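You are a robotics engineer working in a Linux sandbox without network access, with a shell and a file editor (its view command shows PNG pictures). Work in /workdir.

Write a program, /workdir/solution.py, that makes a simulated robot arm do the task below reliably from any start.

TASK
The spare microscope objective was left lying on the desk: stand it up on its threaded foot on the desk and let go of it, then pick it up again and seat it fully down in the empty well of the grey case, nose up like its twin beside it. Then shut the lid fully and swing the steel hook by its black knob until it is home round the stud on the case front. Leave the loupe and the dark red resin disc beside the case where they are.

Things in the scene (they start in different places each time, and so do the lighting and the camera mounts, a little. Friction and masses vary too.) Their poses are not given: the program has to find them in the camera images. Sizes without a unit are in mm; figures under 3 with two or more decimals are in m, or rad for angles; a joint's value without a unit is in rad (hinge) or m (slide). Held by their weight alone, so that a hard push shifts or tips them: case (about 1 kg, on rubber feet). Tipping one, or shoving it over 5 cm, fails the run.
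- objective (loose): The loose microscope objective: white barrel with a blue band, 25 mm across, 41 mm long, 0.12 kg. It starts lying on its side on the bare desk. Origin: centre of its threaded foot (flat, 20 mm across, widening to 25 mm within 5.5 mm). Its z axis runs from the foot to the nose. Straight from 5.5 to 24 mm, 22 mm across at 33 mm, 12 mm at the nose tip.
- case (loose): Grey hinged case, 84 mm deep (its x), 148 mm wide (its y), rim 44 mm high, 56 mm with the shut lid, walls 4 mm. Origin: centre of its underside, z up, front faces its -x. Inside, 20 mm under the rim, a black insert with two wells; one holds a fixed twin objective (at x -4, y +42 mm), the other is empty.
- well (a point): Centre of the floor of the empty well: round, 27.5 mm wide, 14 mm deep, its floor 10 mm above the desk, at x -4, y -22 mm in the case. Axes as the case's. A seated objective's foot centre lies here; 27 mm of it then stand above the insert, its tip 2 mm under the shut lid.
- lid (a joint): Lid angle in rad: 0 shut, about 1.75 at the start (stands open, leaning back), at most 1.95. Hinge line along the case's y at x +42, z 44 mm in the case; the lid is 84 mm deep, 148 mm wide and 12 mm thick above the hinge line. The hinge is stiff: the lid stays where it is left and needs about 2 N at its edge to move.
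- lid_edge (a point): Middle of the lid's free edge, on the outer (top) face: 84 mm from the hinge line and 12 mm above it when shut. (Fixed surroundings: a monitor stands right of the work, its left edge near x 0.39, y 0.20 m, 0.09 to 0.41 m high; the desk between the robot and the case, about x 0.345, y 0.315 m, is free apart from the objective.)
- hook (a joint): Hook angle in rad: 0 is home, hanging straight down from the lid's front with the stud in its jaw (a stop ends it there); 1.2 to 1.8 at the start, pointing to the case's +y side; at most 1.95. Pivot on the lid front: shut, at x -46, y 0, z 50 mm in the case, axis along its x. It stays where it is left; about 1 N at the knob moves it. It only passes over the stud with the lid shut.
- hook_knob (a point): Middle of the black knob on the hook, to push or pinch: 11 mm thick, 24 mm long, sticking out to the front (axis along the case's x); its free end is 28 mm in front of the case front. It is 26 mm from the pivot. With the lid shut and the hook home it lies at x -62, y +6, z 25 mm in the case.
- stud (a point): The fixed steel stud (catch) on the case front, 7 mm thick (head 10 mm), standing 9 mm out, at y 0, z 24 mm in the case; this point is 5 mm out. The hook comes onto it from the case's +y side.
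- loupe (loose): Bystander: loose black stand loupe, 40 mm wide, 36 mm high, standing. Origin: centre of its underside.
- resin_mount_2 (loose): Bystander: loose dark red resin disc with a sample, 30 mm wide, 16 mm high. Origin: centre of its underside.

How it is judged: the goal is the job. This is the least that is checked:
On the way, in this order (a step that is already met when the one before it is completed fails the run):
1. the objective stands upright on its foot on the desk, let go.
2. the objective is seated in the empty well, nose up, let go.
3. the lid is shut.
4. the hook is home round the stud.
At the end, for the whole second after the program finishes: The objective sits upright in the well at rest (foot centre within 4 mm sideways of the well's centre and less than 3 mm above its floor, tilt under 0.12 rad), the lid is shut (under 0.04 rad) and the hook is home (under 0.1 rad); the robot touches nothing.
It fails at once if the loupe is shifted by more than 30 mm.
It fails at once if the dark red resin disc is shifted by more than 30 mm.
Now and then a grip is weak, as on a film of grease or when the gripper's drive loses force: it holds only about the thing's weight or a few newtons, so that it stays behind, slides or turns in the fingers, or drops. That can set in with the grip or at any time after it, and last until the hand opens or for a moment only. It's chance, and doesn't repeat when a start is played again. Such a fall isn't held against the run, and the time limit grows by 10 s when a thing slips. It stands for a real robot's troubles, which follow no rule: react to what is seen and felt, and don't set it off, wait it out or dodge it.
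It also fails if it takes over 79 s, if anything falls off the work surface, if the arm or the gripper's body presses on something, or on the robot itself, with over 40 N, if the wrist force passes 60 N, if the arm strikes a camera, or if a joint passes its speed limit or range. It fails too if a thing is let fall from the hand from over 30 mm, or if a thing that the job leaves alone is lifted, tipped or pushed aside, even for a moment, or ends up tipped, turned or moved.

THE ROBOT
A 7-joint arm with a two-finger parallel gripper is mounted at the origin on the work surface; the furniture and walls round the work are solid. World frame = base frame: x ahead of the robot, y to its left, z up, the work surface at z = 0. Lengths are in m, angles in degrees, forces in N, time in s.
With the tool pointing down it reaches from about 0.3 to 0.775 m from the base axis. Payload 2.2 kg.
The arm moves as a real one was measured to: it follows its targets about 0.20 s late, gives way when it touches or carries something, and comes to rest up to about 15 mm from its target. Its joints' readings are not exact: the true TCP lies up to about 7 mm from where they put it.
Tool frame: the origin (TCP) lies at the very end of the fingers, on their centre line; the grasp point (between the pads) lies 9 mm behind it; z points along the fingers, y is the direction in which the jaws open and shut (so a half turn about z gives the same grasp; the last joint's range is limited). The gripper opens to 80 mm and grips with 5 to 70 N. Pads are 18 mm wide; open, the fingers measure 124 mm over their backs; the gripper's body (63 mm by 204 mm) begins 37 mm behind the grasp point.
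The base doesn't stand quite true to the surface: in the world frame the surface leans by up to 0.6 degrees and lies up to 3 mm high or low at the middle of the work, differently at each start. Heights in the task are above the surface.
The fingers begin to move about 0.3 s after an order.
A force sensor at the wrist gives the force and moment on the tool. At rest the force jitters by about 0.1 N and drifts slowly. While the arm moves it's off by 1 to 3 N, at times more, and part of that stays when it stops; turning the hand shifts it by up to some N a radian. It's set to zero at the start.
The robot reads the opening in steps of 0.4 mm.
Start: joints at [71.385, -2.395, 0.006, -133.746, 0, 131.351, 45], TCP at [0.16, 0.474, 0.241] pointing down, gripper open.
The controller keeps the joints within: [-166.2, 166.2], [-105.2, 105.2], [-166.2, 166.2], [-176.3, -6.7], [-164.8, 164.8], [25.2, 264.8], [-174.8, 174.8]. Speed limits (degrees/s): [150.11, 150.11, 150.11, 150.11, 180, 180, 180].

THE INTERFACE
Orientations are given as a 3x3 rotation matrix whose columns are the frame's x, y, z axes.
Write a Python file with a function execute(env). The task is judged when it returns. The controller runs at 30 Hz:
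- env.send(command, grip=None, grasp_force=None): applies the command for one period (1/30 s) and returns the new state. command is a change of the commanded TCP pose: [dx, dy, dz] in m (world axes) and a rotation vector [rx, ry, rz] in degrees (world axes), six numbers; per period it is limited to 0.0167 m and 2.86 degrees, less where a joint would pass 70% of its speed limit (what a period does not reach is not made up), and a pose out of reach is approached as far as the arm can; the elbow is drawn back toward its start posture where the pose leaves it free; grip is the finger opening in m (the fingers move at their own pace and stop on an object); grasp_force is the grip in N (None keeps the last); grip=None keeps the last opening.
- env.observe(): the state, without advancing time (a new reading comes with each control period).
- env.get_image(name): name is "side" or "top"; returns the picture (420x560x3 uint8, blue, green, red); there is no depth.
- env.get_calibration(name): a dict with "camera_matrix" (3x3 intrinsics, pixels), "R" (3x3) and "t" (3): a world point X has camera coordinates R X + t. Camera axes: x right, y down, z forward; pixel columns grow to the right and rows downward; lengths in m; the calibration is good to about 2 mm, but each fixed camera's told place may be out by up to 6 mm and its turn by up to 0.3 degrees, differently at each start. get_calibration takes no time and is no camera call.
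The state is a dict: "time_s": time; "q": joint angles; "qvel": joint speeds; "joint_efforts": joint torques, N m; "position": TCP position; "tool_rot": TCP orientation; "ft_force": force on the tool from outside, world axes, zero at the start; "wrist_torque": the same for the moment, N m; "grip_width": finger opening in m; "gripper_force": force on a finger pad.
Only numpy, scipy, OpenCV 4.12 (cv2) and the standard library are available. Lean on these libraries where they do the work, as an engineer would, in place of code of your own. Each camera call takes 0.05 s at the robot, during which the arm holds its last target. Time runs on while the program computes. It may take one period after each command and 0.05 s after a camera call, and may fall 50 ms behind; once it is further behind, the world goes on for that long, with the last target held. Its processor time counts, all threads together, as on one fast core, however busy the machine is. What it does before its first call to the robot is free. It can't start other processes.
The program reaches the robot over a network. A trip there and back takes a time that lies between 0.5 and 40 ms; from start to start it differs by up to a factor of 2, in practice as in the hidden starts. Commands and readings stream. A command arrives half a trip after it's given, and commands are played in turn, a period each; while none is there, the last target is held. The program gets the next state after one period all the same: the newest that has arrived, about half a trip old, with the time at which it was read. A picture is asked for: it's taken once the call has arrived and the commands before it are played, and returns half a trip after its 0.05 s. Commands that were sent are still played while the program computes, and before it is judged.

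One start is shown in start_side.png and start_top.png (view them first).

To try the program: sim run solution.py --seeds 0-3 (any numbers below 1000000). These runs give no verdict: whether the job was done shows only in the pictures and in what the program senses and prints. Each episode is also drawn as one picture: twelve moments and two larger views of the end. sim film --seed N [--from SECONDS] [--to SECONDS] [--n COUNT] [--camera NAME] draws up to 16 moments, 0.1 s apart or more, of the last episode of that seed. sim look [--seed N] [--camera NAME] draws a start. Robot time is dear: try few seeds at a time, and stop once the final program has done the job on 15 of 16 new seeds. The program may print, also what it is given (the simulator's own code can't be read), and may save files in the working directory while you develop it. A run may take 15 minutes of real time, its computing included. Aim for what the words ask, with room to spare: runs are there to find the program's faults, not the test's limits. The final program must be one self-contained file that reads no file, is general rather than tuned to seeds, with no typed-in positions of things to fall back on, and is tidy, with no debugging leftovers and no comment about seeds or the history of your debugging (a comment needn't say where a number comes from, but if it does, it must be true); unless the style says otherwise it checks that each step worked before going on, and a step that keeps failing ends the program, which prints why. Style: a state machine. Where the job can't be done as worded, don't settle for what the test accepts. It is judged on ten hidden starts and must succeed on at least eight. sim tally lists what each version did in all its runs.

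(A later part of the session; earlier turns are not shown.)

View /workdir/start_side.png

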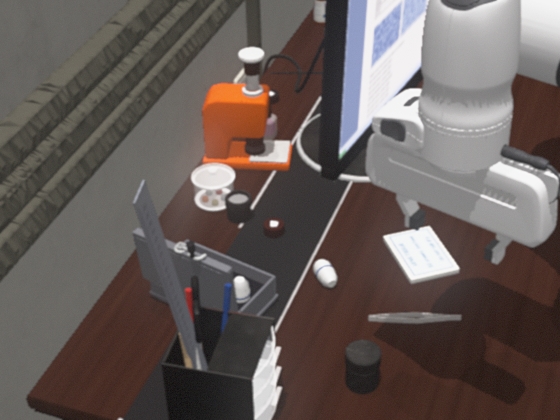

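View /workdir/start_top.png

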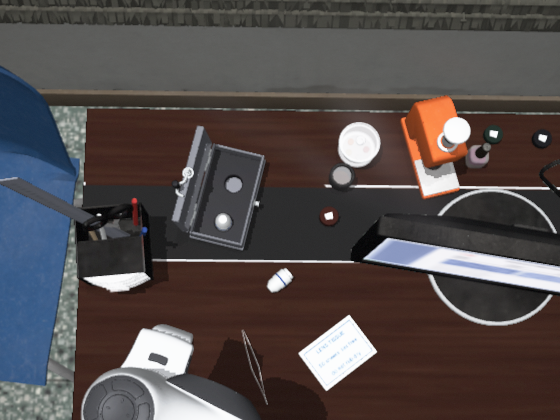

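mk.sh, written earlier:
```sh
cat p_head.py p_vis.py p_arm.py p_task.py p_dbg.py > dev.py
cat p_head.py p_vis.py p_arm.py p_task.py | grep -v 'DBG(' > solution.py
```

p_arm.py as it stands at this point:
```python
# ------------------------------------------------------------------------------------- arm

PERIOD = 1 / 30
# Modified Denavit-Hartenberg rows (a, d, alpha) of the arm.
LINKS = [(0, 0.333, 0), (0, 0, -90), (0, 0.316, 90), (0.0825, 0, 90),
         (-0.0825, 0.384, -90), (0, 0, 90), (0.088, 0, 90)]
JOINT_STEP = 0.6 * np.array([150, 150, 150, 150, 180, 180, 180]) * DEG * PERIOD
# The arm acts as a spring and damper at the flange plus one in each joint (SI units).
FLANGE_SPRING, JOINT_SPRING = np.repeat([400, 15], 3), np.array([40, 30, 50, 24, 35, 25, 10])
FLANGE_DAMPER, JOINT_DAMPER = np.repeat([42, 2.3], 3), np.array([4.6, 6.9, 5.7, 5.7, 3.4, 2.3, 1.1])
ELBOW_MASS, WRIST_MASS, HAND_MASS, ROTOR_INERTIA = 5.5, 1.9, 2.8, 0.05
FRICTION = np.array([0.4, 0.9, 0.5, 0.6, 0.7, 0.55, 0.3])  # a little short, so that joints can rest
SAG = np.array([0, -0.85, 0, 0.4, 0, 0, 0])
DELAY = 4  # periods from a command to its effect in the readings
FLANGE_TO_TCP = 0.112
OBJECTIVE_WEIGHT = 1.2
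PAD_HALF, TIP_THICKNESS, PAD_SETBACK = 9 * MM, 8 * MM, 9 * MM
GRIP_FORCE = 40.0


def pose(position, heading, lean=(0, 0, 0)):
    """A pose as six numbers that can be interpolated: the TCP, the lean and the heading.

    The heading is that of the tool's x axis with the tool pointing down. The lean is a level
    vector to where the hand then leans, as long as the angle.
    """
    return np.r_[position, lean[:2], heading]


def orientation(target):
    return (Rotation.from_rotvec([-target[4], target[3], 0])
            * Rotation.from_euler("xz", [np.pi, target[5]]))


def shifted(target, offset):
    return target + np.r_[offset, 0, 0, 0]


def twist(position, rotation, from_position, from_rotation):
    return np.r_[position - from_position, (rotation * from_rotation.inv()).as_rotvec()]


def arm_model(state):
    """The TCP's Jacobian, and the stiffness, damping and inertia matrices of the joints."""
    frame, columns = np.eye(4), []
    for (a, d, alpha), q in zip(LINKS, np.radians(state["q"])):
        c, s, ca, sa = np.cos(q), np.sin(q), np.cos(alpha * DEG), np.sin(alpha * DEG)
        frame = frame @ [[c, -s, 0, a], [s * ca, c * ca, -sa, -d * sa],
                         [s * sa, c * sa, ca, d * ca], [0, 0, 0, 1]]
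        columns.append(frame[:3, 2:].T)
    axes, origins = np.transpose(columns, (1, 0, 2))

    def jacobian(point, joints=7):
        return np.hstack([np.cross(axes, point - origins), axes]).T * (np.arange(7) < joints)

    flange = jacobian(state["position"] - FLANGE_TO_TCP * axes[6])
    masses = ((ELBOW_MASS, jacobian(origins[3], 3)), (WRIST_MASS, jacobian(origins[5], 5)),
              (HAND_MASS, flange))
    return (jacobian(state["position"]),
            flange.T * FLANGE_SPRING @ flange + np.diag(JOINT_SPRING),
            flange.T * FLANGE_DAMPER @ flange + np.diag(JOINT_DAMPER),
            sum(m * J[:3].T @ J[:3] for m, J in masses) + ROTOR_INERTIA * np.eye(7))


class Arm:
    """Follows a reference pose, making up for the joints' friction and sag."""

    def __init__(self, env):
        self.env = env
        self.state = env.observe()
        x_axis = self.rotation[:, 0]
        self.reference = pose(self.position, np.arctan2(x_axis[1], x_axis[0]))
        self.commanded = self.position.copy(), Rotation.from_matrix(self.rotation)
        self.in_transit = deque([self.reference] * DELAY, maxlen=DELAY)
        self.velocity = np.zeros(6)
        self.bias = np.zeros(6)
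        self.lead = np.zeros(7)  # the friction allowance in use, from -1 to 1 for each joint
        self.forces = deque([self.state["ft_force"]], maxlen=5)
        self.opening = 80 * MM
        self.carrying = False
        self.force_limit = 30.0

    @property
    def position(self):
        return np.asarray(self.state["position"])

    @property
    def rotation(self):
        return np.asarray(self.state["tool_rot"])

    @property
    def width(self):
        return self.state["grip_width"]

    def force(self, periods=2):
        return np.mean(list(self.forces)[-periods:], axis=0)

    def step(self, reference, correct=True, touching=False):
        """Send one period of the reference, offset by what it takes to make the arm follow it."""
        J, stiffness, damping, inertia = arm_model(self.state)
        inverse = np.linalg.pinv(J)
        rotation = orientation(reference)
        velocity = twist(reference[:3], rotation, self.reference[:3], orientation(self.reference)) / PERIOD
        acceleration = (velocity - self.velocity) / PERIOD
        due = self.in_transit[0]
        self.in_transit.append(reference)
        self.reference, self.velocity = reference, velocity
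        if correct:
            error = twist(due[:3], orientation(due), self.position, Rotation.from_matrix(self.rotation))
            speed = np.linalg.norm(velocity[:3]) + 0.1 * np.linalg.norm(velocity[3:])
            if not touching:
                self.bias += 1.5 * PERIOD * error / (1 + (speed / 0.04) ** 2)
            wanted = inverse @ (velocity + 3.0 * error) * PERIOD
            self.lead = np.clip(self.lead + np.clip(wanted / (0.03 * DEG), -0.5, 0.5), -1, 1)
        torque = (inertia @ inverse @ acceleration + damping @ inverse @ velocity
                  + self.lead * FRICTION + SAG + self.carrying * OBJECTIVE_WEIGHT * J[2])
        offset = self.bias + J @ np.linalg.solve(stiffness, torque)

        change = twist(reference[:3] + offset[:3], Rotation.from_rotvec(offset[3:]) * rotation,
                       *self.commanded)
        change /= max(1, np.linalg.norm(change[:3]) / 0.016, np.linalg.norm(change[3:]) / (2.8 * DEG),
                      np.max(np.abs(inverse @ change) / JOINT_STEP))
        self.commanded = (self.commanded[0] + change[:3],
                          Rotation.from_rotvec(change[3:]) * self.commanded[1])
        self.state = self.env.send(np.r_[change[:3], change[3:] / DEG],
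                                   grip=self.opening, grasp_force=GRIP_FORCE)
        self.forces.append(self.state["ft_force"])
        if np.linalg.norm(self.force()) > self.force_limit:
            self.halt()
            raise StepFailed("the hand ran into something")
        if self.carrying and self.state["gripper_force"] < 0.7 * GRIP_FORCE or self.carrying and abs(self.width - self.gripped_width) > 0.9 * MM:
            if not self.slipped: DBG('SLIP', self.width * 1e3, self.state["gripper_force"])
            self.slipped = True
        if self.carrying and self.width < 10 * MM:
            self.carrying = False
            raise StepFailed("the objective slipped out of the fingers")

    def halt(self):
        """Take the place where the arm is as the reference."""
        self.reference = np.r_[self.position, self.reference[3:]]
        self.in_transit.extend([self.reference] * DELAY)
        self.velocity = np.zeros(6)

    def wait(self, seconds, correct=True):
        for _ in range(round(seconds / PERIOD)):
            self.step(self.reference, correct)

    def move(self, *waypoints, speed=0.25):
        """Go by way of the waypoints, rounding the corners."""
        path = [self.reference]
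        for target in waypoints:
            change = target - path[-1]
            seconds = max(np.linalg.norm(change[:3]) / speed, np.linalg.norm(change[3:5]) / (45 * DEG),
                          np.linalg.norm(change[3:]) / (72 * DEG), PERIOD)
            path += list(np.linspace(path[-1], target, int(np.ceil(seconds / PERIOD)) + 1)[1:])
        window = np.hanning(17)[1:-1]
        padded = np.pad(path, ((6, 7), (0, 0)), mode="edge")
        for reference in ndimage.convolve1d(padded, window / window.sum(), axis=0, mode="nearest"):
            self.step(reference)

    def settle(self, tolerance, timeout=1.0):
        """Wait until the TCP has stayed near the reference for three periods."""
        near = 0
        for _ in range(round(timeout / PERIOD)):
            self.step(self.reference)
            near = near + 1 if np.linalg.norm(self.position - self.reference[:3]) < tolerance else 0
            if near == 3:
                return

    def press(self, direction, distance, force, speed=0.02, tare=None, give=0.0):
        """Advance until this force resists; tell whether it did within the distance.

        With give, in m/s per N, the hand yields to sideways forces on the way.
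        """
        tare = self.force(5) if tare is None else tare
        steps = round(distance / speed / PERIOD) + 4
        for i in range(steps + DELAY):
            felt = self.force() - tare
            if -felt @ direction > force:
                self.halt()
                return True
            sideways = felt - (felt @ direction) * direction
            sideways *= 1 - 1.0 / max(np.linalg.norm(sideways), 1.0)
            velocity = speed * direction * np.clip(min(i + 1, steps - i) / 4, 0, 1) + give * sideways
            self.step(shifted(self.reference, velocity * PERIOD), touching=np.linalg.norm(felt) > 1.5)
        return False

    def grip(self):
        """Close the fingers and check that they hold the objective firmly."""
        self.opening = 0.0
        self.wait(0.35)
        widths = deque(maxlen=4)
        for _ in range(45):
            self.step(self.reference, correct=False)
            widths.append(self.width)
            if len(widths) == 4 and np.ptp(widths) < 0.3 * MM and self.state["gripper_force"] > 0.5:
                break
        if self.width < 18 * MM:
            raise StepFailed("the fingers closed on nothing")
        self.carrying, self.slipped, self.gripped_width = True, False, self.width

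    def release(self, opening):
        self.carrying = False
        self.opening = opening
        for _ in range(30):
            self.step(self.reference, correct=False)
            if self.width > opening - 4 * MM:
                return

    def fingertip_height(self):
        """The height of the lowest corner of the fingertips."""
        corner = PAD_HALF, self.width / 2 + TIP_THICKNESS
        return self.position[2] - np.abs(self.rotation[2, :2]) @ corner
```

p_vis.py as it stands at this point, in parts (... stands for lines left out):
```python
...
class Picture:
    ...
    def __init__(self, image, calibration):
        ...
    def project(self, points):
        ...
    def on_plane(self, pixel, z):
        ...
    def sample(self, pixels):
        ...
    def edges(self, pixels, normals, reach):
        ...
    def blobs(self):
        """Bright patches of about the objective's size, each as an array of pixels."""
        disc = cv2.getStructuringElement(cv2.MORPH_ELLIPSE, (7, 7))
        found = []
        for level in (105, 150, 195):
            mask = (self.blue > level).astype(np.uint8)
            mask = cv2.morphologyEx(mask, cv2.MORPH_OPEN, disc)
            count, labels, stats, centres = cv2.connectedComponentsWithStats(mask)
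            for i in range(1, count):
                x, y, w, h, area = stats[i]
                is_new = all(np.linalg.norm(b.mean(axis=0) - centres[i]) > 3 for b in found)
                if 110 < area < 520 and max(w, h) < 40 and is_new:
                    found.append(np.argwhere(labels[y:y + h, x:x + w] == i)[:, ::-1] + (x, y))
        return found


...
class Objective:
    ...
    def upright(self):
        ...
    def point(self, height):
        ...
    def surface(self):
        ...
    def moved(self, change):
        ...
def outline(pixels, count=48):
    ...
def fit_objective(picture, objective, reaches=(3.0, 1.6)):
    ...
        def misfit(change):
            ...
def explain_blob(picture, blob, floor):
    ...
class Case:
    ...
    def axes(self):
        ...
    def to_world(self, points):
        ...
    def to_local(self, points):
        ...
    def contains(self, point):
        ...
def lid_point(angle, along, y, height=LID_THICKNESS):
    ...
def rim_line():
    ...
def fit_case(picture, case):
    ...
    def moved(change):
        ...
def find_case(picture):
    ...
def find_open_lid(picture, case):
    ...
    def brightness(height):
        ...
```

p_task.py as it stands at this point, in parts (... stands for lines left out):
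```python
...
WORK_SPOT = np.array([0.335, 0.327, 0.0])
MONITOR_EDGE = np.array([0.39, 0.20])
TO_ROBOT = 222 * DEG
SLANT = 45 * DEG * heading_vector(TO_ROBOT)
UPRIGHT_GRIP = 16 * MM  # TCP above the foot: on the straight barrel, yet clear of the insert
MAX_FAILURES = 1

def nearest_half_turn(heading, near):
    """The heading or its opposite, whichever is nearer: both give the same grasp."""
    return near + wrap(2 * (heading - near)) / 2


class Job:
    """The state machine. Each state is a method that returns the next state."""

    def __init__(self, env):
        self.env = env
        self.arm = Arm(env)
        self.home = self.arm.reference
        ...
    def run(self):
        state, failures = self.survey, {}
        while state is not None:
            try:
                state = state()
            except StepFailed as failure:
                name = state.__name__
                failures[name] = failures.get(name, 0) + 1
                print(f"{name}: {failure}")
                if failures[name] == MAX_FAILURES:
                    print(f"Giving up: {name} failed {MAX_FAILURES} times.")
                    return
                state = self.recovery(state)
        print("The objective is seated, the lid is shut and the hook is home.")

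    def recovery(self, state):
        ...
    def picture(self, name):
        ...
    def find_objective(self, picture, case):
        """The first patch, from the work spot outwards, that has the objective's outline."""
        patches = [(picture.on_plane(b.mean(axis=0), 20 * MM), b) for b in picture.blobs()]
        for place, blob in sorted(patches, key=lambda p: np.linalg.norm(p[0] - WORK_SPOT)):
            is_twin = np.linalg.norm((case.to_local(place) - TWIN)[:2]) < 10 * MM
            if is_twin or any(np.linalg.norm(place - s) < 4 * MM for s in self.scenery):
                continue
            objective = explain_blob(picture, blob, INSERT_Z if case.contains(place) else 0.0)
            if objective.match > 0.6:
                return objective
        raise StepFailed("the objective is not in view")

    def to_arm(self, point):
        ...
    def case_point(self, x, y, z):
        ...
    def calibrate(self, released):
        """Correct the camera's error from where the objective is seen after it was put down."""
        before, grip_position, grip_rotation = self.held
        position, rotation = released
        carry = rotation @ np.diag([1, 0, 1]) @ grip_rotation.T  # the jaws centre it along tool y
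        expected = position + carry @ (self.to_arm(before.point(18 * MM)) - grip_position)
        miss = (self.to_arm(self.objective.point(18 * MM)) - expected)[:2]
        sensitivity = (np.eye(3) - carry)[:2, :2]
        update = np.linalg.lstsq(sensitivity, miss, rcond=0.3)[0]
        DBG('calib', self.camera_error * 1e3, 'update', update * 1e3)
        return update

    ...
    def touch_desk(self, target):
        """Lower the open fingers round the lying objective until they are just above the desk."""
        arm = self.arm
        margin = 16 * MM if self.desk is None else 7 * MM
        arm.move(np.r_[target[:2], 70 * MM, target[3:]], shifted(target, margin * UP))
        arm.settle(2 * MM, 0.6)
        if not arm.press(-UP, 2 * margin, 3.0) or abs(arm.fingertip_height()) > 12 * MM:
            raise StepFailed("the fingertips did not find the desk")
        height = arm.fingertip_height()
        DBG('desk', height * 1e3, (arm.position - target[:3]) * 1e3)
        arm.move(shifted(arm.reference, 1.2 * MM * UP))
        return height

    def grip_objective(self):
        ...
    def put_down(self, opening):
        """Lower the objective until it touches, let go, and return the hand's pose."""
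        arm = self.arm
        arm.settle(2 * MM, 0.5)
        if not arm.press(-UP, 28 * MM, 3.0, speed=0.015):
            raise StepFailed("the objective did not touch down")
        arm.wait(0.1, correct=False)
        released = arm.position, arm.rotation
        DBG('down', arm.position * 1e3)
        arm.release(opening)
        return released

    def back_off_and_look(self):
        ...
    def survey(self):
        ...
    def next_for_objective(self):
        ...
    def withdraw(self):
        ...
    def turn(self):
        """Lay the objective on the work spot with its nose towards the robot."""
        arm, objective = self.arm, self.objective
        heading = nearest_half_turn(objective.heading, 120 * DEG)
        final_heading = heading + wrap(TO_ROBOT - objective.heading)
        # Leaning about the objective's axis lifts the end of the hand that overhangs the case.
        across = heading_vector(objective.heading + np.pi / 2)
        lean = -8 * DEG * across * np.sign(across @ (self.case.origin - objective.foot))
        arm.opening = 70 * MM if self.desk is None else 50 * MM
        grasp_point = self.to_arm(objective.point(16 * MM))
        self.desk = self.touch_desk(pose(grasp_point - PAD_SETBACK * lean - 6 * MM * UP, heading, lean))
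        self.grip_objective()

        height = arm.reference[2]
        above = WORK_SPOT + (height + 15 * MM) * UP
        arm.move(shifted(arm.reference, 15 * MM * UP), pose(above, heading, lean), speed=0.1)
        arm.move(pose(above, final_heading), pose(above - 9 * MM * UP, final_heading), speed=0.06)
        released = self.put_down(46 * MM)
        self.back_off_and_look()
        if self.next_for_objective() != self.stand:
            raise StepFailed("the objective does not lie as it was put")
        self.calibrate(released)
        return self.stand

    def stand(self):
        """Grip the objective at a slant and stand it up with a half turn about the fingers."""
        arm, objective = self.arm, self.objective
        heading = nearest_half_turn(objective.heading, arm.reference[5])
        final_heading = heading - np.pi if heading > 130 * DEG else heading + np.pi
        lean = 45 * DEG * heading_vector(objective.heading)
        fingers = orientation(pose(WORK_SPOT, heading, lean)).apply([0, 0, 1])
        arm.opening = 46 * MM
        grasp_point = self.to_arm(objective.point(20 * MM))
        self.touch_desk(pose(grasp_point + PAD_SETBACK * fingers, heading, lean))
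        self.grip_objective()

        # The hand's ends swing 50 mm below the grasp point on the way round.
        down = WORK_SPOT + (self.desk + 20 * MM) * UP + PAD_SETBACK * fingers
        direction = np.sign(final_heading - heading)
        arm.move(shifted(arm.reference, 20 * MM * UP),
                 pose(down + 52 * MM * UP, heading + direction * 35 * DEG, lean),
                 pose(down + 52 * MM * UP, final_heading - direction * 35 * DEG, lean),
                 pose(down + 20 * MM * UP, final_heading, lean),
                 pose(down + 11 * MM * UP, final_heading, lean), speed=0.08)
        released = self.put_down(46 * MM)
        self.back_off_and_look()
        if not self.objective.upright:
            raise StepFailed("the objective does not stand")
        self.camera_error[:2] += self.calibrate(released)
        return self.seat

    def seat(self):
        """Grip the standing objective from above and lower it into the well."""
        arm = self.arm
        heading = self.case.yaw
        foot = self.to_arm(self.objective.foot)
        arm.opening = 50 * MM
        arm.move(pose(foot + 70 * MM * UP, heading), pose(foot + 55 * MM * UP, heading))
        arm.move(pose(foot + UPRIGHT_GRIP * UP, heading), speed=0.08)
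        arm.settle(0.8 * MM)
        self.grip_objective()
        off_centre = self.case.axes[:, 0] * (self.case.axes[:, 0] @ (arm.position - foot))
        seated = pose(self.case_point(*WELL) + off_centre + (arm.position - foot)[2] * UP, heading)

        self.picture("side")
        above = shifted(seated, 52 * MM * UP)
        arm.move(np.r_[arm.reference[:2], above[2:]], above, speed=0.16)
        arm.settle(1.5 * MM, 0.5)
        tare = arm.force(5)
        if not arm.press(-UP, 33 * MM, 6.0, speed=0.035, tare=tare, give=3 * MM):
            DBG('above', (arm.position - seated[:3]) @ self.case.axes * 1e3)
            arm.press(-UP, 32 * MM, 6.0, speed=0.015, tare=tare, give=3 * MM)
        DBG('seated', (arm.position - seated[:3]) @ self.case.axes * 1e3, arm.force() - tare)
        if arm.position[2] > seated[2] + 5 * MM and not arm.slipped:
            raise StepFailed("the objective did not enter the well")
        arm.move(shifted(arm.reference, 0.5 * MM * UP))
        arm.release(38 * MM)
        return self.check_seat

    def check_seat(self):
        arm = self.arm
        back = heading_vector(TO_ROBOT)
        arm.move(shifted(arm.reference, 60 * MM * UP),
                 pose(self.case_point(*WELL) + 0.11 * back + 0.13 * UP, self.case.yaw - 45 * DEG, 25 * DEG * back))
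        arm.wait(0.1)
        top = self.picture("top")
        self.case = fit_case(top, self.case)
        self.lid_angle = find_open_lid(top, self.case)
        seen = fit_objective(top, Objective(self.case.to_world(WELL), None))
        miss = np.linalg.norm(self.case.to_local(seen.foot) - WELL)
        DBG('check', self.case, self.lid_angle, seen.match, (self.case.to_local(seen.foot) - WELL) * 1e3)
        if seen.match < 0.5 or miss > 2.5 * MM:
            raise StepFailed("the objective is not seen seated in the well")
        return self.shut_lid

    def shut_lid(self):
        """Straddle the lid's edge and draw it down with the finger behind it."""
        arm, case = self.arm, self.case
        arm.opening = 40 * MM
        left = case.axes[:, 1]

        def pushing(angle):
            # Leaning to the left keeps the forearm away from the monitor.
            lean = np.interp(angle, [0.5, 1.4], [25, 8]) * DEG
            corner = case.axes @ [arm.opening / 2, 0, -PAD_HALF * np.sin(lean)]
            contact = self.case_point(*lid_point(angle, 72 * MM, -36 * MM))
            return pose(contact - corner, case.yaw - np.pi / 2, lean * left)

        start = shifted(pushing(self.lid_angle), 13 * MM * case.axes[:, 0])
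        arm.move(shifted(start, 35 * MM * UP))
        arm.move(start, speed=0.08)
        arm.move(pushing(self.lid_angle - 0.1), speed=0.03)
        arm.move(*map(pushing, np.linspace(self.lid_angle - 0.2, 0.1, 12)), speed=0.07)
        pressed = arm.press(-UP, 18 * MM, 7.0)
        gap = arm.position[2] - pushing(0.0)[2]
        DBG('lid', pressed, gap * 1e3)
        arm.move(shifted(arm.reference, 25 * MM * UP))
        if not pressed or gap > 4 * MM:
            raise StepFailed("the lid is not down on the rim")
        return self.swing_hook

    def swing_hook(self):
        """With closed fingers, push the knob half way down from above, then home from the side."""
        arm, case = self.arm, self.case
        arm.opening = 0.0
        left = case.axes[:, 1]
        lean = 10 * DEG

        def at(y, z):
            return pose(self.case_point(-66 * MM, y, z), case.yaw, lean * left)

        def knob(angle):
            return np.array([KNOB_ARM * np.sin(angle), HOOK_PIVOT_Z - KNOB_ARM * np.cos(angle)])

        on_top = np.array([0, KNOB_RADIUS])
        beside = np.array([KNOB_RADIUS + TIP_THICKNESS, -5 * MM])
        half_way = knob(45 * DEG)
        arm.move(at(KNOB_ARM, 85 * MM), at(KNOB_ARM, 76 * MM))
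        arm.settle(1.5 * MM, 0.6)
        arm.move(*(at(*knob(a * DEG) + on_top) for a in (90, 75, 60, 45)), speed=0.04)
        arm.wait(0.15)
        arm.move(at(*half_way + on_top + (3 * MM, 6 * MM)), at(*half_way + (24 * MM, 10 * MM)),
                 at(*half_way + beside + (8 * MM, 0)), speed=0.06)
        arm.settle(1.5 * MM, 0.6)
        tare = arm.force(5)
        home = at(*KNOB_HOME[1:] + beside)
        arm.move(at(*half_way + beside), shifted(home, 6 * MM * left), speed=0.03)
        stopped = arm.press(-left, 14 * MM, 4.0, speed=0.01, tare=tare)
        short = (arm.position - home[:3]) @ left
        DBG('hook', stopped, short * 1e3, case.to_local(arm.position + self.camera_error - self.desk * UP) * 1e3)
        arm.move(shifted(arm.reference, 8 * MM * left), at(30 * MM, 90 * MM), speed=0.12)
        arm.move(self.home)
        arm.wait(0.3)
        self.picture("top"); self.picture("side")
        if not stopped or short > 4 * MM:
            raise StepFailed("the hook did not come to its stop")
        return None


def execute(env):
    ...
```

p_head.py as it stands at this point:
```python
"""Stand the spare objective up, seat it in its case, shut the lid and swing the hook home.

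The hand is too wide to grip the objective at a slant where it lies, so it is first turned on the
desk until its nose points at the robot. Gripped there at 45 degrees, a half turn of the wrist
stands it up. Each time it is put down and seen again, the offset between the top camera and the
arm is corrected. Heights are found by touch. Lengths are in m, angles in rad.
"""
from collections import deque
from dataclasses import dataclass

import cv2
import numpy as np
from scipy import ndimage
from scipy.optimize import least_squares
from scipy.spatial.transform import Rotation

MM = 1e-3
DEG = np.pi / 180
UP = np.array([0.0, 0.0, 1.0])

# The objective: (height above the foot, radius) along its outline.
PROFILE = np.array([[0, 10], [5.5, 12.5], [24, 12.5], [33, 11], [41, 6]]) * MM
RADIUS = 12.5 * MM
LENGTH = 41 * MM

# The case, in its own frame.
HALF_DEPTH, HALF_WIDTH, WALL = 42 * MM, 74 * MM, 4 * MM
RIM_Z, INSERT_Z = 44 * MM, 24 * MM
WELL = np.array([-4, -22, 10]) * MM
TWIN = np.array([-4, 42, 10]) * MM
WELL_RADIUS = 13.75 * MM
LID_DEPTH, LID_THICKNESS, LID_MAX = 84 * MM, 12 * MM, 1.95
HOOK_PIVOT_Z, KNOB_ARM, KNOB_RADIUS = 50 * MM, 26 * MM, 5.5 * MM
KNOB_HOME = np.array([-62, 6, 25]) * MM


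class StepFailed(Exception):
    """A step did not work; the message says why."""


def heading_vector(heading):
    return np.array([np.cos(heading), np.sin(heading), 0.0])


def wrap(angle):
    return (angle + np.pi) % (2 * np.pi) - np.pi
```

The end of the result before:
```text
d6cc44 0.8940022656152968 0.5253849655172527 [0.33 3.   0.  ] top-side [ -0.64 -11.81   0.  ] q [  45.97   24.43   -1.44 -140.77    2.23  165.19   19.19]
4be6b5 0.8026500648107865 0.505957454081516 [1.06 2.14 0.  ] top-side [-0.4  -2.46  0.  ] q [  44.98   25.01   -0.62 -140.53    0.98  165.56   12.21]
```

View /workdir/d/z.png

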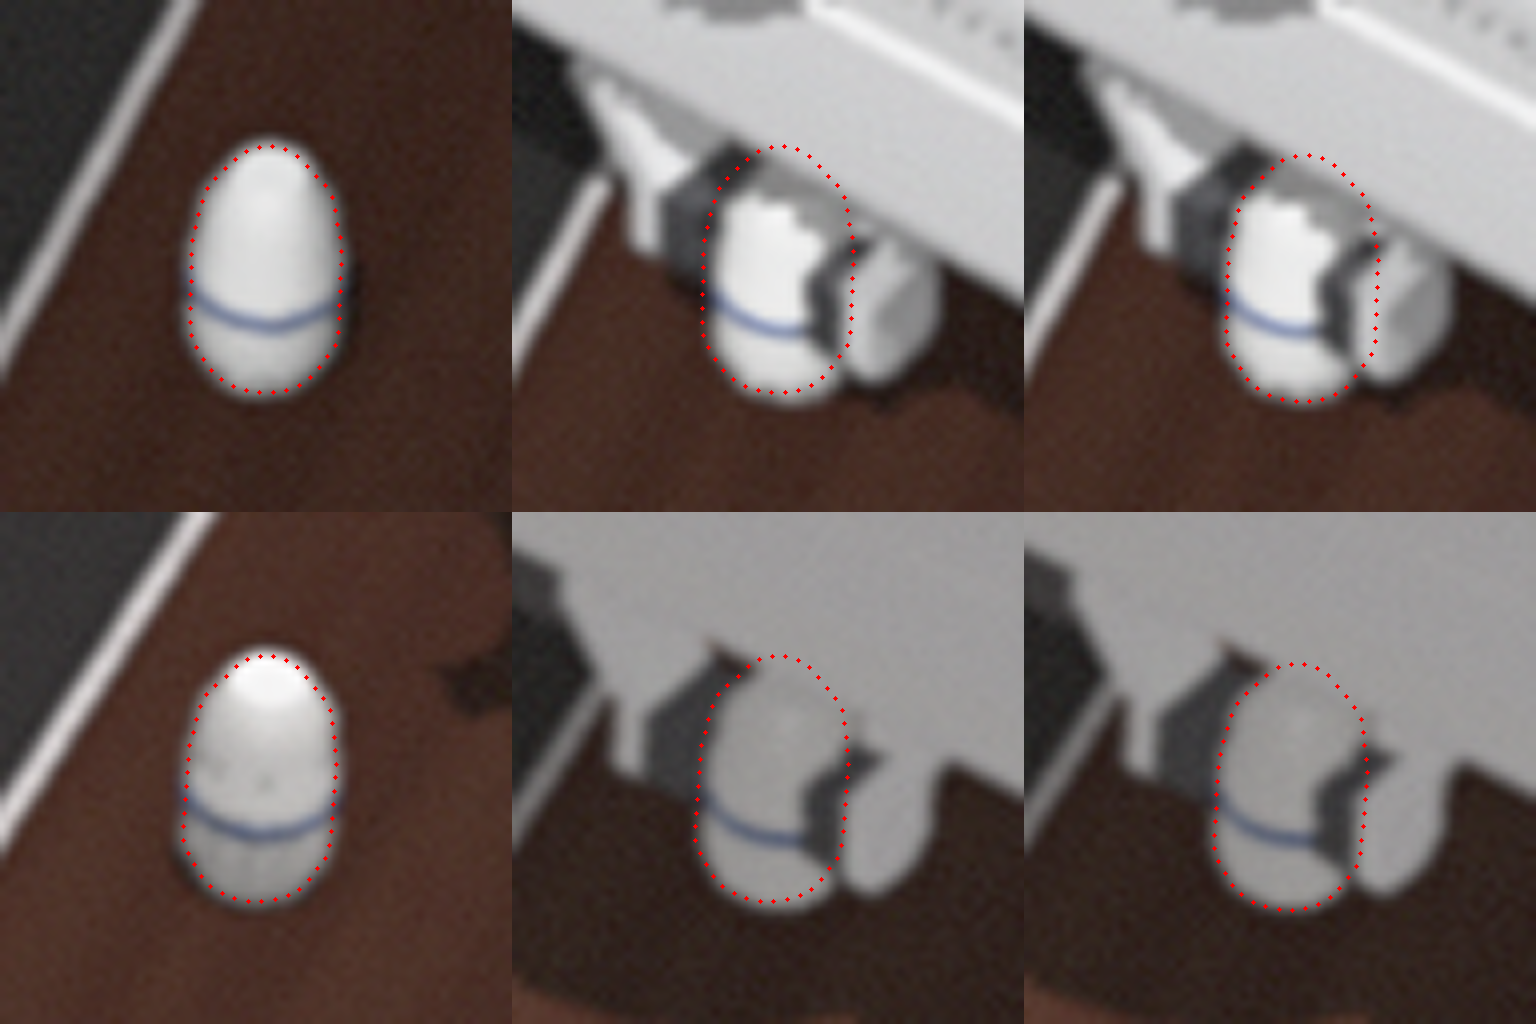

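```bash
cd /workdir; python3 - <<'E'
s=open('p_arm.py').read()
a=s.index('        if self.carrying and self.state'); b=s.index('        if self.carrying and self.width < 10')
s=s[:a]+"        if self.carrying and self.slipping and not _G.get('slip'): _G['slip']=1; DBG('SLIP', self.width * 1e3, self.state['gripper_force'])\n"+s[b:]
a=s.index('    def grip('); b=s.index('    def release(')
s=s[:a]+'''    def grip(self):
        """Close the fingers and check that they hold something firmly."""
        self.opening = 0.0
        self.wait(0.35)
        widths = deque(maxlen=4)
        for _ in range(45):
            self.step(self.reference, correct=False)
            widths.append(self.width)
            if len(widths) == 4 and np.ptp(widths) < 0.3 * MM and self.state["gripper_force"] > 0.5:
                break
        if self.width < 15 * MM:
            raise StepFailed("the fingers closed on nothing")
        self.gripped_width = self.width
        _G['slip']=0; DBG('grip', self.width * 1e3, self.state['gripper_force'])
        if self.slipping:
            raise StepFailed("the grip is weak")
        self.carrying = True

'''+s[b:]
s=s.replace('''    def force(self, periods=2):''','''    @property
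    def slipping(self):
        """Whether the grip has gone weak, or the objective has slid down to its tapered nose."""
        return (self.state["gripper_force"] < GRIP_FORCE / 2
                or self.gripped_width - self.width > 0.9 * MM)

    def force(self, periods=2):''')
s=s.replace("        self.force_limit = 30.0\n","        self.gripped_width = 0.0\n").replace("self.force_limit","COLLISION_FORCE").replace("GRIP_FORCE = 40.0\n","GRIP_FORCE = 40.0\nCOLLISION_FORCE = 25.0\n")
open('p_arm.py','w').write(s)
s=open('p_vis.py').read()
s=s.replace("(105, 150, 195)","(105, 150, 190, 220)")
open('p_vis.py','w').write(s)
E
cat > p_task.py <<'E'
# ------------------------------------------------------------------------------------ task

# Where the objective is turned and stood up: on the free desk, a hand's length from the monitor.
WORK_SPOT = np.array([0.335, 0.327, 0.0])
WORK_RADIUS = 0.16
TO_ROBOT = 222 * DEG
SLANT = 45 * DEG * heading_vector(TO_ROBOT)
MONITOR = np.array([(x, y, z) for x in (0.365, 0.39) for y in (0.20, 0.17, 0.14)
                    for z in np.linspace(0.09, 0.41, 12)])
UPRIGHT_GRIP = 16 * MM  # TCP above the foot: on the straight barrel, yet clear of the insert
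MAX_FAILURES = 4


def nearest_half_turn(heading, near):
    """The heading or its opposite, whichever is nearer: both give the same grasp."""
    return near + wrap(2 * (heading - near)) / 2


def at_height(target, z):
    return np.r_[target[:2], z, target[3:]]


def clearance(target, opening, obstacles):
    """The least distance from the fingers, the hand and the wrist to the obstacle points."""
    local = orientation(target).inv().apply(obstacles - target[:3]) / MM
    boxes = [(-23, (10, opening / MM / 2 + 13, 23)), (-79, (31.5, 102, 33)), (-190, (48, 48, 80))]
    return MM * min(np.max(np.abs(local - (0, 0, z)) - half, axis=1).min() for z, half in boxes)


class Job:
    """The state machine. Each state is a method that returns the next state."""

    def __init__(self, env):
        self.env = env
        self.arm = Arm(env)
        self.home = self.arm.reference
        self.case = None
        self.lid_angle = None
        self.objective = None
        self.scenery = []  # places of the bright patches that are not the objective
        self.camera_error = np.zeros(3)  # a place as the top camera has it, less as the arm has it
        self.desk = None  # height of the desk as the arm has it

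    def run(self):
        state, failures = self.survey, Counter()
        while state is not None:
            try:
                state = state()
            except StepFailed as failure:
                name = state.__name__
                failures[name] += 1
                print(f"{name}: {failure}")
                if failures[name] == MAX_FAILURES:
                    print(f"Giving up: {name} failed {MAX_FAILURES} times.")
                    return
                state = self.recovery(state)
        print("The objective is seated, the lid is shut and the hook is home.")

    def recovery(self, state):
        if state == self.survey:
            return state
        if state in (self.shut_lid, self.swing_hook, self.inspect):
            return self.retry_closing
        return self.withdraw

    # Seeing.

    def picture(self, name):
        return Picture(self.env.get_image(name), self.env.get_calibration(name))

    def patches(self, top):
        """The bright patches that could be the objective, with their places, nearest first."""
        found = []
        for blob in top.blobs():
            place = top.on_plane(blob.mean(axis=0), 20 * MM)
            within = np.linalg.norm(place - WORK_SPOT) < WORK_RADIUS or self.case.contains(place)
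            is_twin = np.linalg.norm((self.case.to_local(place) - TWIN)[:2]) < 12 * MM
            if within and not is_twin and all(np.linalg.norm(place - s) > 4 * MM for s in self.scenery):
                found.append((place, blob))
        return sorted(found, key=lambda patch: np.linalg.norm(patch[0] - WORK_SPOT))

    def is_seated(self, top):
        """Whether the objective's outline stands on the well's axis."""
        seen = fit_objective(top, Objective(self.case.to_world(WELL), None))
        DBG('check', self.case, seen.match, (self.case.to_local(seen.foot) - WELL) * 1e3)
        return seen.match > 0.5 and np.linalg.norm(self.case.to_local(seen.foot) - WELL) < 2 * MM

    def locate(self, top):
        """Find the objective, and return the state that deals with it as it is."""
        patches = self.patches(top)
        for place, blob in patches:
            in_case = self.case.contains(place)
            self.objective = objective = explain_blob(top, blob, INSERT_Z if in_case else 0.0)
            DBG('seen', objective)
            if objective.match < 0.68:
                continue
            if objective.upright:
                return self.seat
            if in_case:
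                return self.fetch
            off_spot = np.linalg.norm((self.to_arm(objective.point(LENGTH / 2)) - WORK_SPOT)[:2])
            ready = off_spot < 25 * MM and abs(wrap(objective.heading - TO_ROBOT)) < 15 * DEG
            return self.stand if ready and self.desk is not None else self.turn
        strays = [(top.sample(blob).mean(), place) for place, blob in patches if self.case.contains(place)]
        if strays:  # no clean outline: it leans on a wall or in the well's mouth
            place = max(strays, key=lambda stray: stray[0])[1]
            self.objective = Objective(place, None)
            return self.fetch
        raise StepFailed("the objective is not in view")

    def to_arm(self, point):
        return point - self.camera_error + (self.desk or 0.0) * UP

    def case_point(self, x, y, z):
        return self.to_arm(self.case.to_world([x, y, z]))

    def calibrate(self, before, gripped, released):
        """Correct the camera's error from where the objective is seen after it was put down."""
        (grip_position, grip_rotation), (position, rotation) = gripped, released
        carry = rotation @ np.diag([1, 0, 1]) @ grip_rotation.T  # the jaws centre it along tool y
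        expected = position + carry @ (self.to_arm(before.point(18 * MM)) - grip_position)
        miss = self.to_arm(self.objective.point(18 * MM)) - expected
        # Lying, it may have rolled, so only its place along its axis tells anything.
        told = np.eye(3)[:2] if self.objective.upright else heading_vector(self.objective.heading)[None]
        gain = (told @ (np.eye(3) - carry))[:, :2]
        update = np.linalg.solve(gain.T @ gain + 0.02 * np.eye(2), gain.T @ told @ miss)
        DBG('calib', self.camera_error * 1e3, 'update', update * 1e3)
        if np.linalg.norm(update) < 20 * MM:
            self.camera_error[:2] += update

    # Handling.

    def obstacles(self):
        """Points on the monitor, the case, the twin and the open lid, as the arm has them."""
        x, y = np.linspace(-HALF_DEPTH, HALF_DEPTH, 10), np.linspace(-HALF_WIDTH, HALF_WIDTH, 16)
        body = [(u, v, z) for u in x for v in y for z in (20 * MM, RIM_Z)]
        lid = [lid_point(self.lid_angle, s, v, 0.0) for s in np.linspace(0, LID_DEPTH, 6) for v in y]
        return np.vstack([MONITOR, self.to_arm(self.case.to_world([*body, *lid, TWIN + LENGTH * UP]))])

    def lying_grasp(self):
        """The grasp from above, leaning about the objective's axis or skewed, with most room."""
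        objective, obstacles = self.objective, self.obstacles()
        grasp_point = self.to_arm(objective.point(16 * MM))
        choices = []
        for skew, roll in product((0, -20, 20), (0, -8, 8, -12, 12)):
            heading = nearest_half_turn(objective.heading + skew * DEG, 130 * DEG)
            lean = roll * DEG * heading_vector(heading + np.pi / 2)
            target = pose(grasp_point - PAD_SETBACK * lean - 6 * MM * UP, heading, lean)
            room = clearance(target, self.arm.opening, obstacles)
            choices.append((min(room, 12 * MM) - (abs(skew) * 0.5 + abs(roll) * 0.3) * MM, room, target))
        _, room, target = max(choices, key=lambda choice: choice[0])
        DBG('grasp', room * 1e3, target[3:] / DEG)
        if room < 0:
            raise StepFailed("the hand has no room where the objective lies")
        return target

    def touch_desk(self, target):
        """Lower the open fingers round the lying objective; return the desk's height."""
        arm = self.arm
        margin = 16 * MM if self.desk is None else 8 * MM
        arm.move(at_height(target, 75 * MM), shifted(target, margin * UP))
        arm.settle(2 * MM, 0.6)
        if not arm.press(-UP, 2 * margin + 5 * MM, 3.0) or abs(arm.fingertip_height()) > 12 * MM:
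            raise StepFailed("the fingertips did not find the desk")
        height = arm.fingertip_height()
        DBG('desk', height * 1e3, (arm.position - target[:3]) * 1e3)
        arm.move(shifted(arm.reference, 1.2 * MM * UP))
        return height

    def put_down(self, reach, opening=46 * MM):
        """Lower the objective until it touches, let go, and return where the hand was."""
        arm = self.arm
        arm.settle(2 * MM, 0.5)
        if not arm.press(-UP, reach, 3.0):
            raise StepFailed("the objective did not touch down")
        arm.wait(0.1, correct=False)
        released = arm.position, arm.rotation
        DBG('down', arm.position * 1e3)
        arm.release(opening)
        return released

    def back_off_and_look(self):
        """Draw the hand back at a slant, out of both cameras' way, and find the objective."""
        arm = self.arm
        arm.move(pose(WORK_SPOT + 55 * MM * heading_vector(TO_ROBOT) + 72 * MM * UP, arm.reference[5], SLANT))
        arm.wait(0.1)
        return self.locate(self.picture("top"))

    def go_home(self):
        """Rise clear of the case and go back to the start, from where nothing is hidden."""
        arm = self.arm
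        arm.move(at_height(arm.reference, max(arm.reference[2], 0.12)), np.r_[self.home[:5], arm.reference[5]])
        arm.wait(0.1)

    def feel_for_well(self, seated, tare):
        """Lower the objective into the well, trying beside it if it lands on the insert."""
        arm = self.arm
        landed = arm.press(-UP, 33 * MM, 5.0, speed=0.035, tare=tare, give=3 * MM)
        DBG('above', (arm.position - seated[:3]) @ self.case.axes * 1e3)
        for x, y in ((0, 0), (0, -4), (0, 4), (-4, 0), (4, 0)):
            if x or y:
                beside = shifted(seated, self.case.axes @ [x, y, 0] * MM)
                lifted = arm.position[2] + 4 * MM
                arm.move(at_height(arm.reference, lifted), at_height(beside, lifted), speed=0.03)
                arm.settle(1 * MM, 0.5)
            if x or y or not landed:
                landed = arm.press(-UP, 34 * MM, 5.0, speed=0.018, tare=tare, give=3 * MM)
            # An objective that has slid down the fingers seats earlier; the taper tells how much.
            allowance = 10 * MM + 4 * max(arm.gripped_width - arm.width, 0)
            DBG('seated', landed, (arm.position - seated[:3]) @ self.case.axes * 1e3, arm.force() - tare)
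            if landed and arm.position[2] < seated[2] + allowance:
                return True
        return False

    # States.

    def survey(self):
        """Find the case and the objective."""
        top = self.picture("top")
        self.case = find_case(top)
        self.lid_angle = find_open_lid(top, self.case)
        if self.locate(top) != self.turn:
            raise StepFailed("no objective is seen lying on the desk")
        middle = self.objective.point(LENGTH / 2)
        self.scenery = [p for p, _ in self.patches(top) if np.linalg.norm(p - middle) > LENGTH / 2]
        aside = fit_objective(self.picture("side"), self.objective, reaches=(10, 6, 3, 1.6))
        if aside.match > 0.6:  # the cameras err independently, so the truth is likeliest between
            self.camera_error = 0.4 * (middle - aside.point(LENGTH / 2))
        DBG('survey', self.case, self.lid_angle, self.camera_error * 1e3)
        return self.turn

    def turn(self):
        """Lay the objective on the work spot with its nose towards the robot."""
        arm, objective = self.arm, self.objective
        arm.opening = 70 * MM if self.desk is None else 52 * MM
        self.desk = self.touch_desk(self.lying_grasp())
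        arm.grip()
        gripped = arm.position, arm.rotation

        lifted = shifted(arm.reference, 15 * MM * UP)
        final_heading = TO_ROBOT if np.cos(lifted[5] - objective.heading) > 0 else TO_ROBOT - np.pi
        above = WORK_SPOT + lifted[2] * UP
        arm.move(lifted, np.r_[above, lifted[3:]], speed=0.1)
        arm.move(pose(above, final_heading))
        released = self.put_down(25 * MM)
        if self.back_off_and_look() != self.stand:
            raise StepFailed("the objective does not lie as it was put")
        self.calibrate(objective, gripped, released)
        return self.stand

    def stand(self):
        """Grip the objective at a slant and stand it up with a half turn about the fingers."""
        arm, objective = self.arm, self.objective
        heading = nearest_half_turn(objective.heading, arm.reference[5])
        sense = -1 if heading > TO_ROBOT - np.pi / 2 else 1  # the way the last joint has room for
        lean = 45 * DEG * heading_vector(objective.heading)
        setback = PAD_SETBACK * orientation(pose(WORK_SPOT, heading, lean)).apply(UP)
        arm.opening = 52 * MM
        self.touch_desk(pose(self.to_arm(objective.point(20 * MM)) + setback, heading, lean))
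        arm.grip()
        gripped = arm.position, arm.rotation

        # The hand's ends swing 50 mm below the grasp point on the way round.
        down = WORK_SPOT + (self.desk + 20 * MM) * UP + setback
        arm.move(shifted(arm.reference, 20 * MM * UP),
                 *(pose(down + height * MM * UP, heading + sense * turned * DEG, lean)
                   for turned, height in ((35, 52), (145, 52), (180, 18))), speed=0.08)
        released = self.put_down(36 * MM)
        if self.back_off_and_look() != self.seat:
            raise StepFailed("the objective does not stand")
        self.calibrate(objective, gripped, released)
        return self.seat

    def seat(self):
        """Grip the standing objective from above and lower it into the well."""
        arm, case, objective = self.arm, self.case, self.objective
        on_desk = not case.contains(objective.foot)
        before = fit_objective(self.picture("side"), objective, reaches=(10, 6, 3, 1.6))
        arm.opening = 50 * MM if on_desk else 40 * MM
        target = pose(self.to_arm(objective.point(UPRIGHT_GRIP)), case.yaw)
        if clearance(target, arm.opening, self.obstacles() if on_desk else MONITOR) < 0:
            raise StepFailed("the hand has no room where the objective stands")
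        arm.move(shifted(target, 54 * MM * UP), shifted(target, 40 * MM * UP))
        arm.move(target, speed=0.08)
        arm.settle(0.8 * MM, 0.7)
        arm.grip()

        # The jaws push the objective to their middle; the side camera sees how far.
        jaw_axis = case.axes[:, 1]
        after = fit_objective(self.picture("side"), before, reaches=(4, 2, 1.6))
        pushed = (after.foot - before.foot) @ jaw_axis
        DBG('pushed', before.match, after.match, (after.foot - before.foot) @ case.axes * 1e3)
        if not on_desk or before.match < 0.6 or after.match < 0.35:
            pushed = 0.0
        foot = objective.foot + pushed * jaw_axis
        self.camera_error += ((self.to_arm(foot) - arm.position) @ jaw_axis) * jaw_axis
        seated = pose(arm.position + case.to_world(WELL) - foot, case.yaw)

        above = shifted(seated, 52 * MM * UP)
        arm.move(at_height(arm.reference, above[2]), speed=0.16)
        if arm.slipping:
            self.put_down(80 * MM, 40 * MM)
            raise StepFailed("the objective began to slip, so it was put back")
        arm.move(above, speed=0.16)
        arm.settle(1.5 * MM, 0.5)
        if not self.feel_for_well(seated, arm.force(5)):
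            self.carry_to_desk()
            raise StepFailed("the objective did not enter the well")
        arm.wait(0.2, correct=False)
        arm.release(38 * MM)
        return self.check_seat

    def carry_to_desk(self):
        arm = self.arm
        lifted = at_height(arm.reference, self.desk + 85 * MM)
        over_spot = np.r_[WORK_SPOT[:2], lifted[2:]]
        arm.move(lifted, over_spot, at_height(over_spot, self.desk + 42 * MM), speed=0.16)
        self.put_down(45 * MM, arm.width + 20 * MM)

    def fetch(self):
        """Take an objective that has fallen over in the case back to the desk."""
        arm, case = self.arm, self.case
        middle = self.objective.foot if self.objective.upright else self.objective.point(18 * MM)
        x, y, _ = case.to_local(middle)
        # The jaws stay parallel to the lid, and the fingers between the walls and the twin.
        x, y = np.clip(x, -25 * MM, 14 * MM), np.clip(y, -32 * MM, -8 * MM)
        target = pose(self.case_point(x, y, INSERT_Z), case.yaw)
        arm.opening = 50 * MM
        arm.move(shifted(target, 80 * MM * UP), shifted(target, 45 * MM * UP))
        arm.settle(1.5 * MM, 0.5)
        arm.press(-UP, 50 * MM, 4.0, speed=0.03)
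        arm.move(shifted(arm.reference, 2 * MM * UP))
        arm.grip()
        self.carry_to_desk()
        return self.withdraw

    def withdraw(self):
        """Let go, clear the view and go on from wherever the objective now is."""
        arm = self.arm
        arm.release(max(arm.width, 40 * MM))
        self.go_home()
        top = self.picture("top")
        self.case = fit_case(top, self.case)
        return self.shut_lid if self.is_seated(top) else self.locate(top)

    def check_seat(self):
        """Move out of the top camera's way, and look that the objective stands in the well."""
        arm = self.arm
        aside = self.case_point(*WELL) + (-0.18, 0.01, 0.16)
        arm.move(shifted(arm.reference, 65 * MM * UP), pose(aside, self.case.yaw - 45 * DEG), speed=0.3)
        top = self.picture("top")
        if not self.is_seated(top):
            raise StepFailed("the objective is not seen seated in the well")
        return self.shut_lid

    def shut_lid(self):
        """Straddle the lid's edge and draw it down with the finger behind it."""
        arm, case = self.arm, self.case
        arm.opening = 40 * MM

        def pushing(angle):
            # Leaning to the case's left keeps the forearm away from the monitor.
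            lean = np.interp(angle, [0.5, 1.4], [25, 8]) * DEG
            corner = case.axes @ [arm.opening / 2, 0, -PAD_HALF * np.sin(lean)]
            contact = self.case_point(*lid_point(angle, 72 * MM, -36 * MM))
            return pose(contact - corner, case.yaw - np.pi / 2, lean * case.axes[:, 1])

        start = shifted(pushing(self.lid_angle), 14 * MM * case.axes[:, 0])
        arm.move(shifted(start, 65 * MM * UP), shifted(start, 25 * MM * UP))
        arm.move(start, speed=0.08)
        arm.move(pushing(self.lid_angle - 0.1), speed=0.03)
        arm.move(*map(pushing, np.linspace(self.lid_angle - 0.2, 0.1, 12)), speed=0.07)
        pressed = arm.press(-UP, 24 * MM, 6.0)
        gap = arm.position[2] - pushing(0.0)[2]
        DBG('lid', pressed, gap * 1e3)
        arm.move(shifted(arm.reference, 25 * MM * UP))
        if not pressed or gap > 5 * MM:
            raise StepFailed("the lid is not down on the rim")
        return self.swing_hook

    def swing_hook(self):
        """With closed fingers, push the knob half way down from above, then home from the side."""
        arm, case = self.arm, self.case
        arm.opening = 0.0
        left = case.axes[:, 1]

        def at(y, z):
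            return pose(self.case_point(-66 * MM, y, z), case.yaw, 10 * DEG * left)

        def knob(degrees):
            angle = degrees * DEG
            return np.array([KNOB_ARM * np.sin(angle), HOOK_PIVOT_Z - KNOB_ARM * np.cos(angle)])

        on_top = np.array([0, KNOB_RADIUS])
        beside = np.array([KNOB_RADIUS + TIP_THICKNESS, -5 * MM])
        arm.move(at(KNOB_ARM, 85 * MM), at(KNOB_ARM, 76 * MM))
        arm.settle(1.5 * MM, 0.6)
        arm.move(*(at(*knob(a) + on_top) for a in (90, 75, 60, 45)), speed=0.04)
        arm.move(at(*knob(45) + on_top + (3 * MM, 6 * MM)), at(*knob(45) + (25 * MM, 10 * MM)),
                 at(*knob(45) + beside + (10 * MM, 0)), speed=0.06)
        arm.settle(1.5 * MM, 0.6)
        tare = arm.force(5)
        home = at(*KNOB_HOME[1:] + beside)
        arm.move(at(*knob(45) + beside), shifted(home, 7 * MM * left), speed=0.03)
        stopped = arm.press(-left, 17 * MM, 2.4, speed=0.01, tare=tare)
        short = (arm.position - home[:3]) @ left
        DBG('hook', stopped, short * 1e3, case.to_local(arm.position + self.camera_error - self.desk * UP) * 1e3)
        arm.move(shifted(arm.reference, 8 * MM * left), speed=0.05)
        return self.inspect

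    def inspect(self):
        self.go_home()
        self.picture("top"); self.picture("side")
        return None

    def retry_closing(self):
        self.go_home()
        return self.shut_lid


def execute(env):
    Job(env).run()
E
sed -i 's/^from collections import deque/from collections import Counter, deque/; s/^from dataclasses import dataclass/from dataclasses import dataclass\nfrom itertools import product/' p_head.py
sh mk.sh; sim run dev.py --seeds 9-12
```

```text
seed 9: ran (50.79 s, 0.15 s of it while the program computed)
  peaks (forces smoothed over 0.04 s; joint_speed as a share of its limit): {'wrist_N': 10.6, 'joint_speed': 0.6}
  printed:
    0.0 seen Obj([374.84 319.14  12.5 ] h=150.7 m=0.89)
    0.0 survey Case([502.46 391.67   0.  ] 79.0) 1.66 [ 3.28 -5.82  0.  ]
    0.0 grasp 17.4 [ -3.91  -6.98 150.74]
    3.2 desk 2.57 [-0.21  0.2   2.08]
    4.7 grip 23.34 39.76
    8.2 down [336.13 326.75   8.84]
    10.4 seen Obj([348.86 337.71  12.5 ] h=225.3 m=0.91)
    10.4 calib [ 3.28 -5.82  0.  ] update [-0.26  1.96]
    12.5 desk 3.01 [ 0.65 -0.83  0.89]
    13.8 grip 23.69 40.0
    19.0 down [340.29 332.6   14.81]
    20.5 seen Obj([344.28 324.34  -0.  ] h=None m=0.97)
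    20.5 calib [ 3.02 -3.87  0.  ] update [ 4.08 -1.12]
    24.7 grip 22.98 40.0
    24.7 pushed 0.9 0.71 [0.55 3.08 0.  ]
    29.0 above [-0.53  0.68 17.42]
    30.6 seated True [ 0.71 -1.23 -0.24] [-1.01 -0.79  5.34]
    32.7 check Case([502.46 391.67   0.  ] 79.0) 0.84 [ 0.68 -0.6   0.  ]
    39.2 lid True -2.21
    46.3 hook True 6.02 [-66.22  25.52  19.11]
    The objective is seated, the lid is shut and the hook is home.
    ee9ecf
seed 10: ran (49.98 s, 0.12 s of it while the program computed)
  peaks (forces smoothed over 0.04 s; joint_speed as a share of its limit): {'wrist_N': 9.93, 'joint_speed': 0.53}
  printed:
    0.0 seen Obj([357.12 280.25  12.5 ] h=149.0 m=0.91)
    0.0 survey Case([500.18 390.12   0.  ] 69.3) 1.73 [ 0.2  -2.75  0.  ]
    0.0 grasp 11.26 [ -0.    -0.   148.96]
    3.4 desk 4.74 [-0.27  0.49 -1.66]
    4.8 grip 23.34 39.93
    8.4 down [336.36 326.78   6.33]
    10.6 seen Obj([348.13 337.19  12.5 ] h=222.7 m=0.90)
    10.6 calib [ 0.2  -2.75  0.  ] update [-0.08  0.79]
    12.7 desk 5.25 [-0.19  0.13  0.8 ]
    13.9 grip 23.34 39.89
    18.9 down [340.99 332.35  20.54]
    20.4 seen Obj([338.13 324.37  -0.  ] h=None m=0.98)
    20.4 calib [ 0.12 -1.96  0.  ] update [ 0.34 -2.86]
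    24.0 grip 23.34 40.0
    24.0 pushed 0.85 0.59 [0.45 3.29 0.  ]
    28.4 above [-0.79  0.55 17.8 ]
    29.5 seated True [ 0.1  -0.21  0.16] [-0.89 -0.44  5.13]
    31.6 check Case([500.18 390.12   0.  ] 69.3) 0.72 [0.7  0.47 0.  ]
    38.4 lid True -1.94
    45.5 hook True 5.89 [-66.34  25.39  18.91]
    The objective is seated, the lid is shut and the hook is home.
    4a33ae
seed 11: ran (46.93 s, 0.08 s of it while the program computed)
  peaks (forces smoothed over 0.04 s; joint_speed as a share of its limit): {'wrist_N': 10.64, 'joint_speed': 0.52}
  printed:
    0.0 seen Obj([328.7  316.93  12.5 ] h=123.6 m=0.92)
    0.0 survey Case([448.16 393.38   0.  ] 67.5) 1.84 [-7.02 -1.05  0.  ]
    0.0 grasp 17.69 [ -6.66  -4.43 123.6 ]
    3.2 desk -0.97 [ 0.16  0.07 -1.47]
    4.7 grip 23.34 40.0
    8.5 down [336.8  326.36   5.91]
    10.6 seen Obj([340.28 322.57  12.5 ] h=222.7 m=0.89)
    10.6 calib [-7.02 -1.05  0.  ] update [-0.79 -6.59]
    12.7 desk -0.29 [ 0.82 -0.94  1.11]
    14.0 grip 23.69 40.0
    18.9 down [340.09 332.5   14.61]
    20.4 seen Obj([328.19 320.68  -0.  ] h=None m=0.97)
    20.4 calib [-7.81 -7.64  0.  ] update [-0.86 -1.16]
    24.6 grip 22.98 39.85
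    24.6 pushed 0.9 0.59 [0.46 2.99 0.  ]
    24.8 SLIP 23.69 10.99
    seat: the objective slipped out of the fingers
    27.9 check Case([448.16 393.38   0.  ] 67.5) 0.57 [-0.73  0.53  0.  ]
    35.3 lid True -0.2
    42.6 hook True 5.28 [-65.79  24.78  19.39]
    The objective is seated, the lid is shut and the hook is home.
    81898d
seed 12: ran (50.7 s, 0.16 s of it while the program computed)
  peaks (forces smoothed over 0.04 s; joint_speed as a share of its limit): {'wrist_N': 10.95, 'joint_speed': 0.53}
  printed:
    0.0 seen Obj([348.26 287.12  12.5 ] h=124.4 m=0.90)
    0.0 survey Case([463.44 406.51   0.  ] 69.7) 1.83 [-0.92  1.19  0.  ]
    0.0 grasp 21.37 [ -6.6   -4.52 124.39]
    3.1 desk 2.93 [ 0.24 -0.12  2.42]
    4.6 grip 23.34 40.0
    8.6 down [336.23 326.87   9.43]
    10.7 seen Obj([349.58 328.88  12.5 ] h=222.8 m=0.89)
    10.7 calib [-0.92  1.19  0.  ] update [-0.35 -3.09]
    12.8 desk 3.44 [ 1.21 -1.36  0.97]
    14.1 grip 23.69 40.0
    19.0 down [340.07 332.34  17.53]
    20.5 seen Obj([336.24 325.13  -0.  ] h=None m=0.98)
    20.5 calib [-1.27 -1.9   0.  ] update [ 0.77 -2.14]
    24.7 grip 22.98 39.82
    24.7 pushed 0.77 0.61 [1.05 2.79 0.  ]
    28.8 above [-0.84  0.57 17.68]
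    30.2 seated True [ 0.8  -0.9   1.77] [-0.98 -0.74  5.01]
    32.3 check Case([463.44 406.51   0.  ] 69.7) 0.79 [ 0.72 -0.82  0.  ]
    39.1 lid True 0.11
    46.3 hook True 6.59 [-65.25  26.09  19.33]
    The objective is seated, the lid is shut and the hook is home.
    c1f382
seed 9 drawn, picture: /workdir/pics/film_24_9.png
seed 10 drawn, picture: /workdir/pics/film_24_10.png
seed 11 drawn, picture: /workdir/pics/film_24_11.png
seed 12 drawn, picture: /workdir/pics/film_24_12.png
4 run
```

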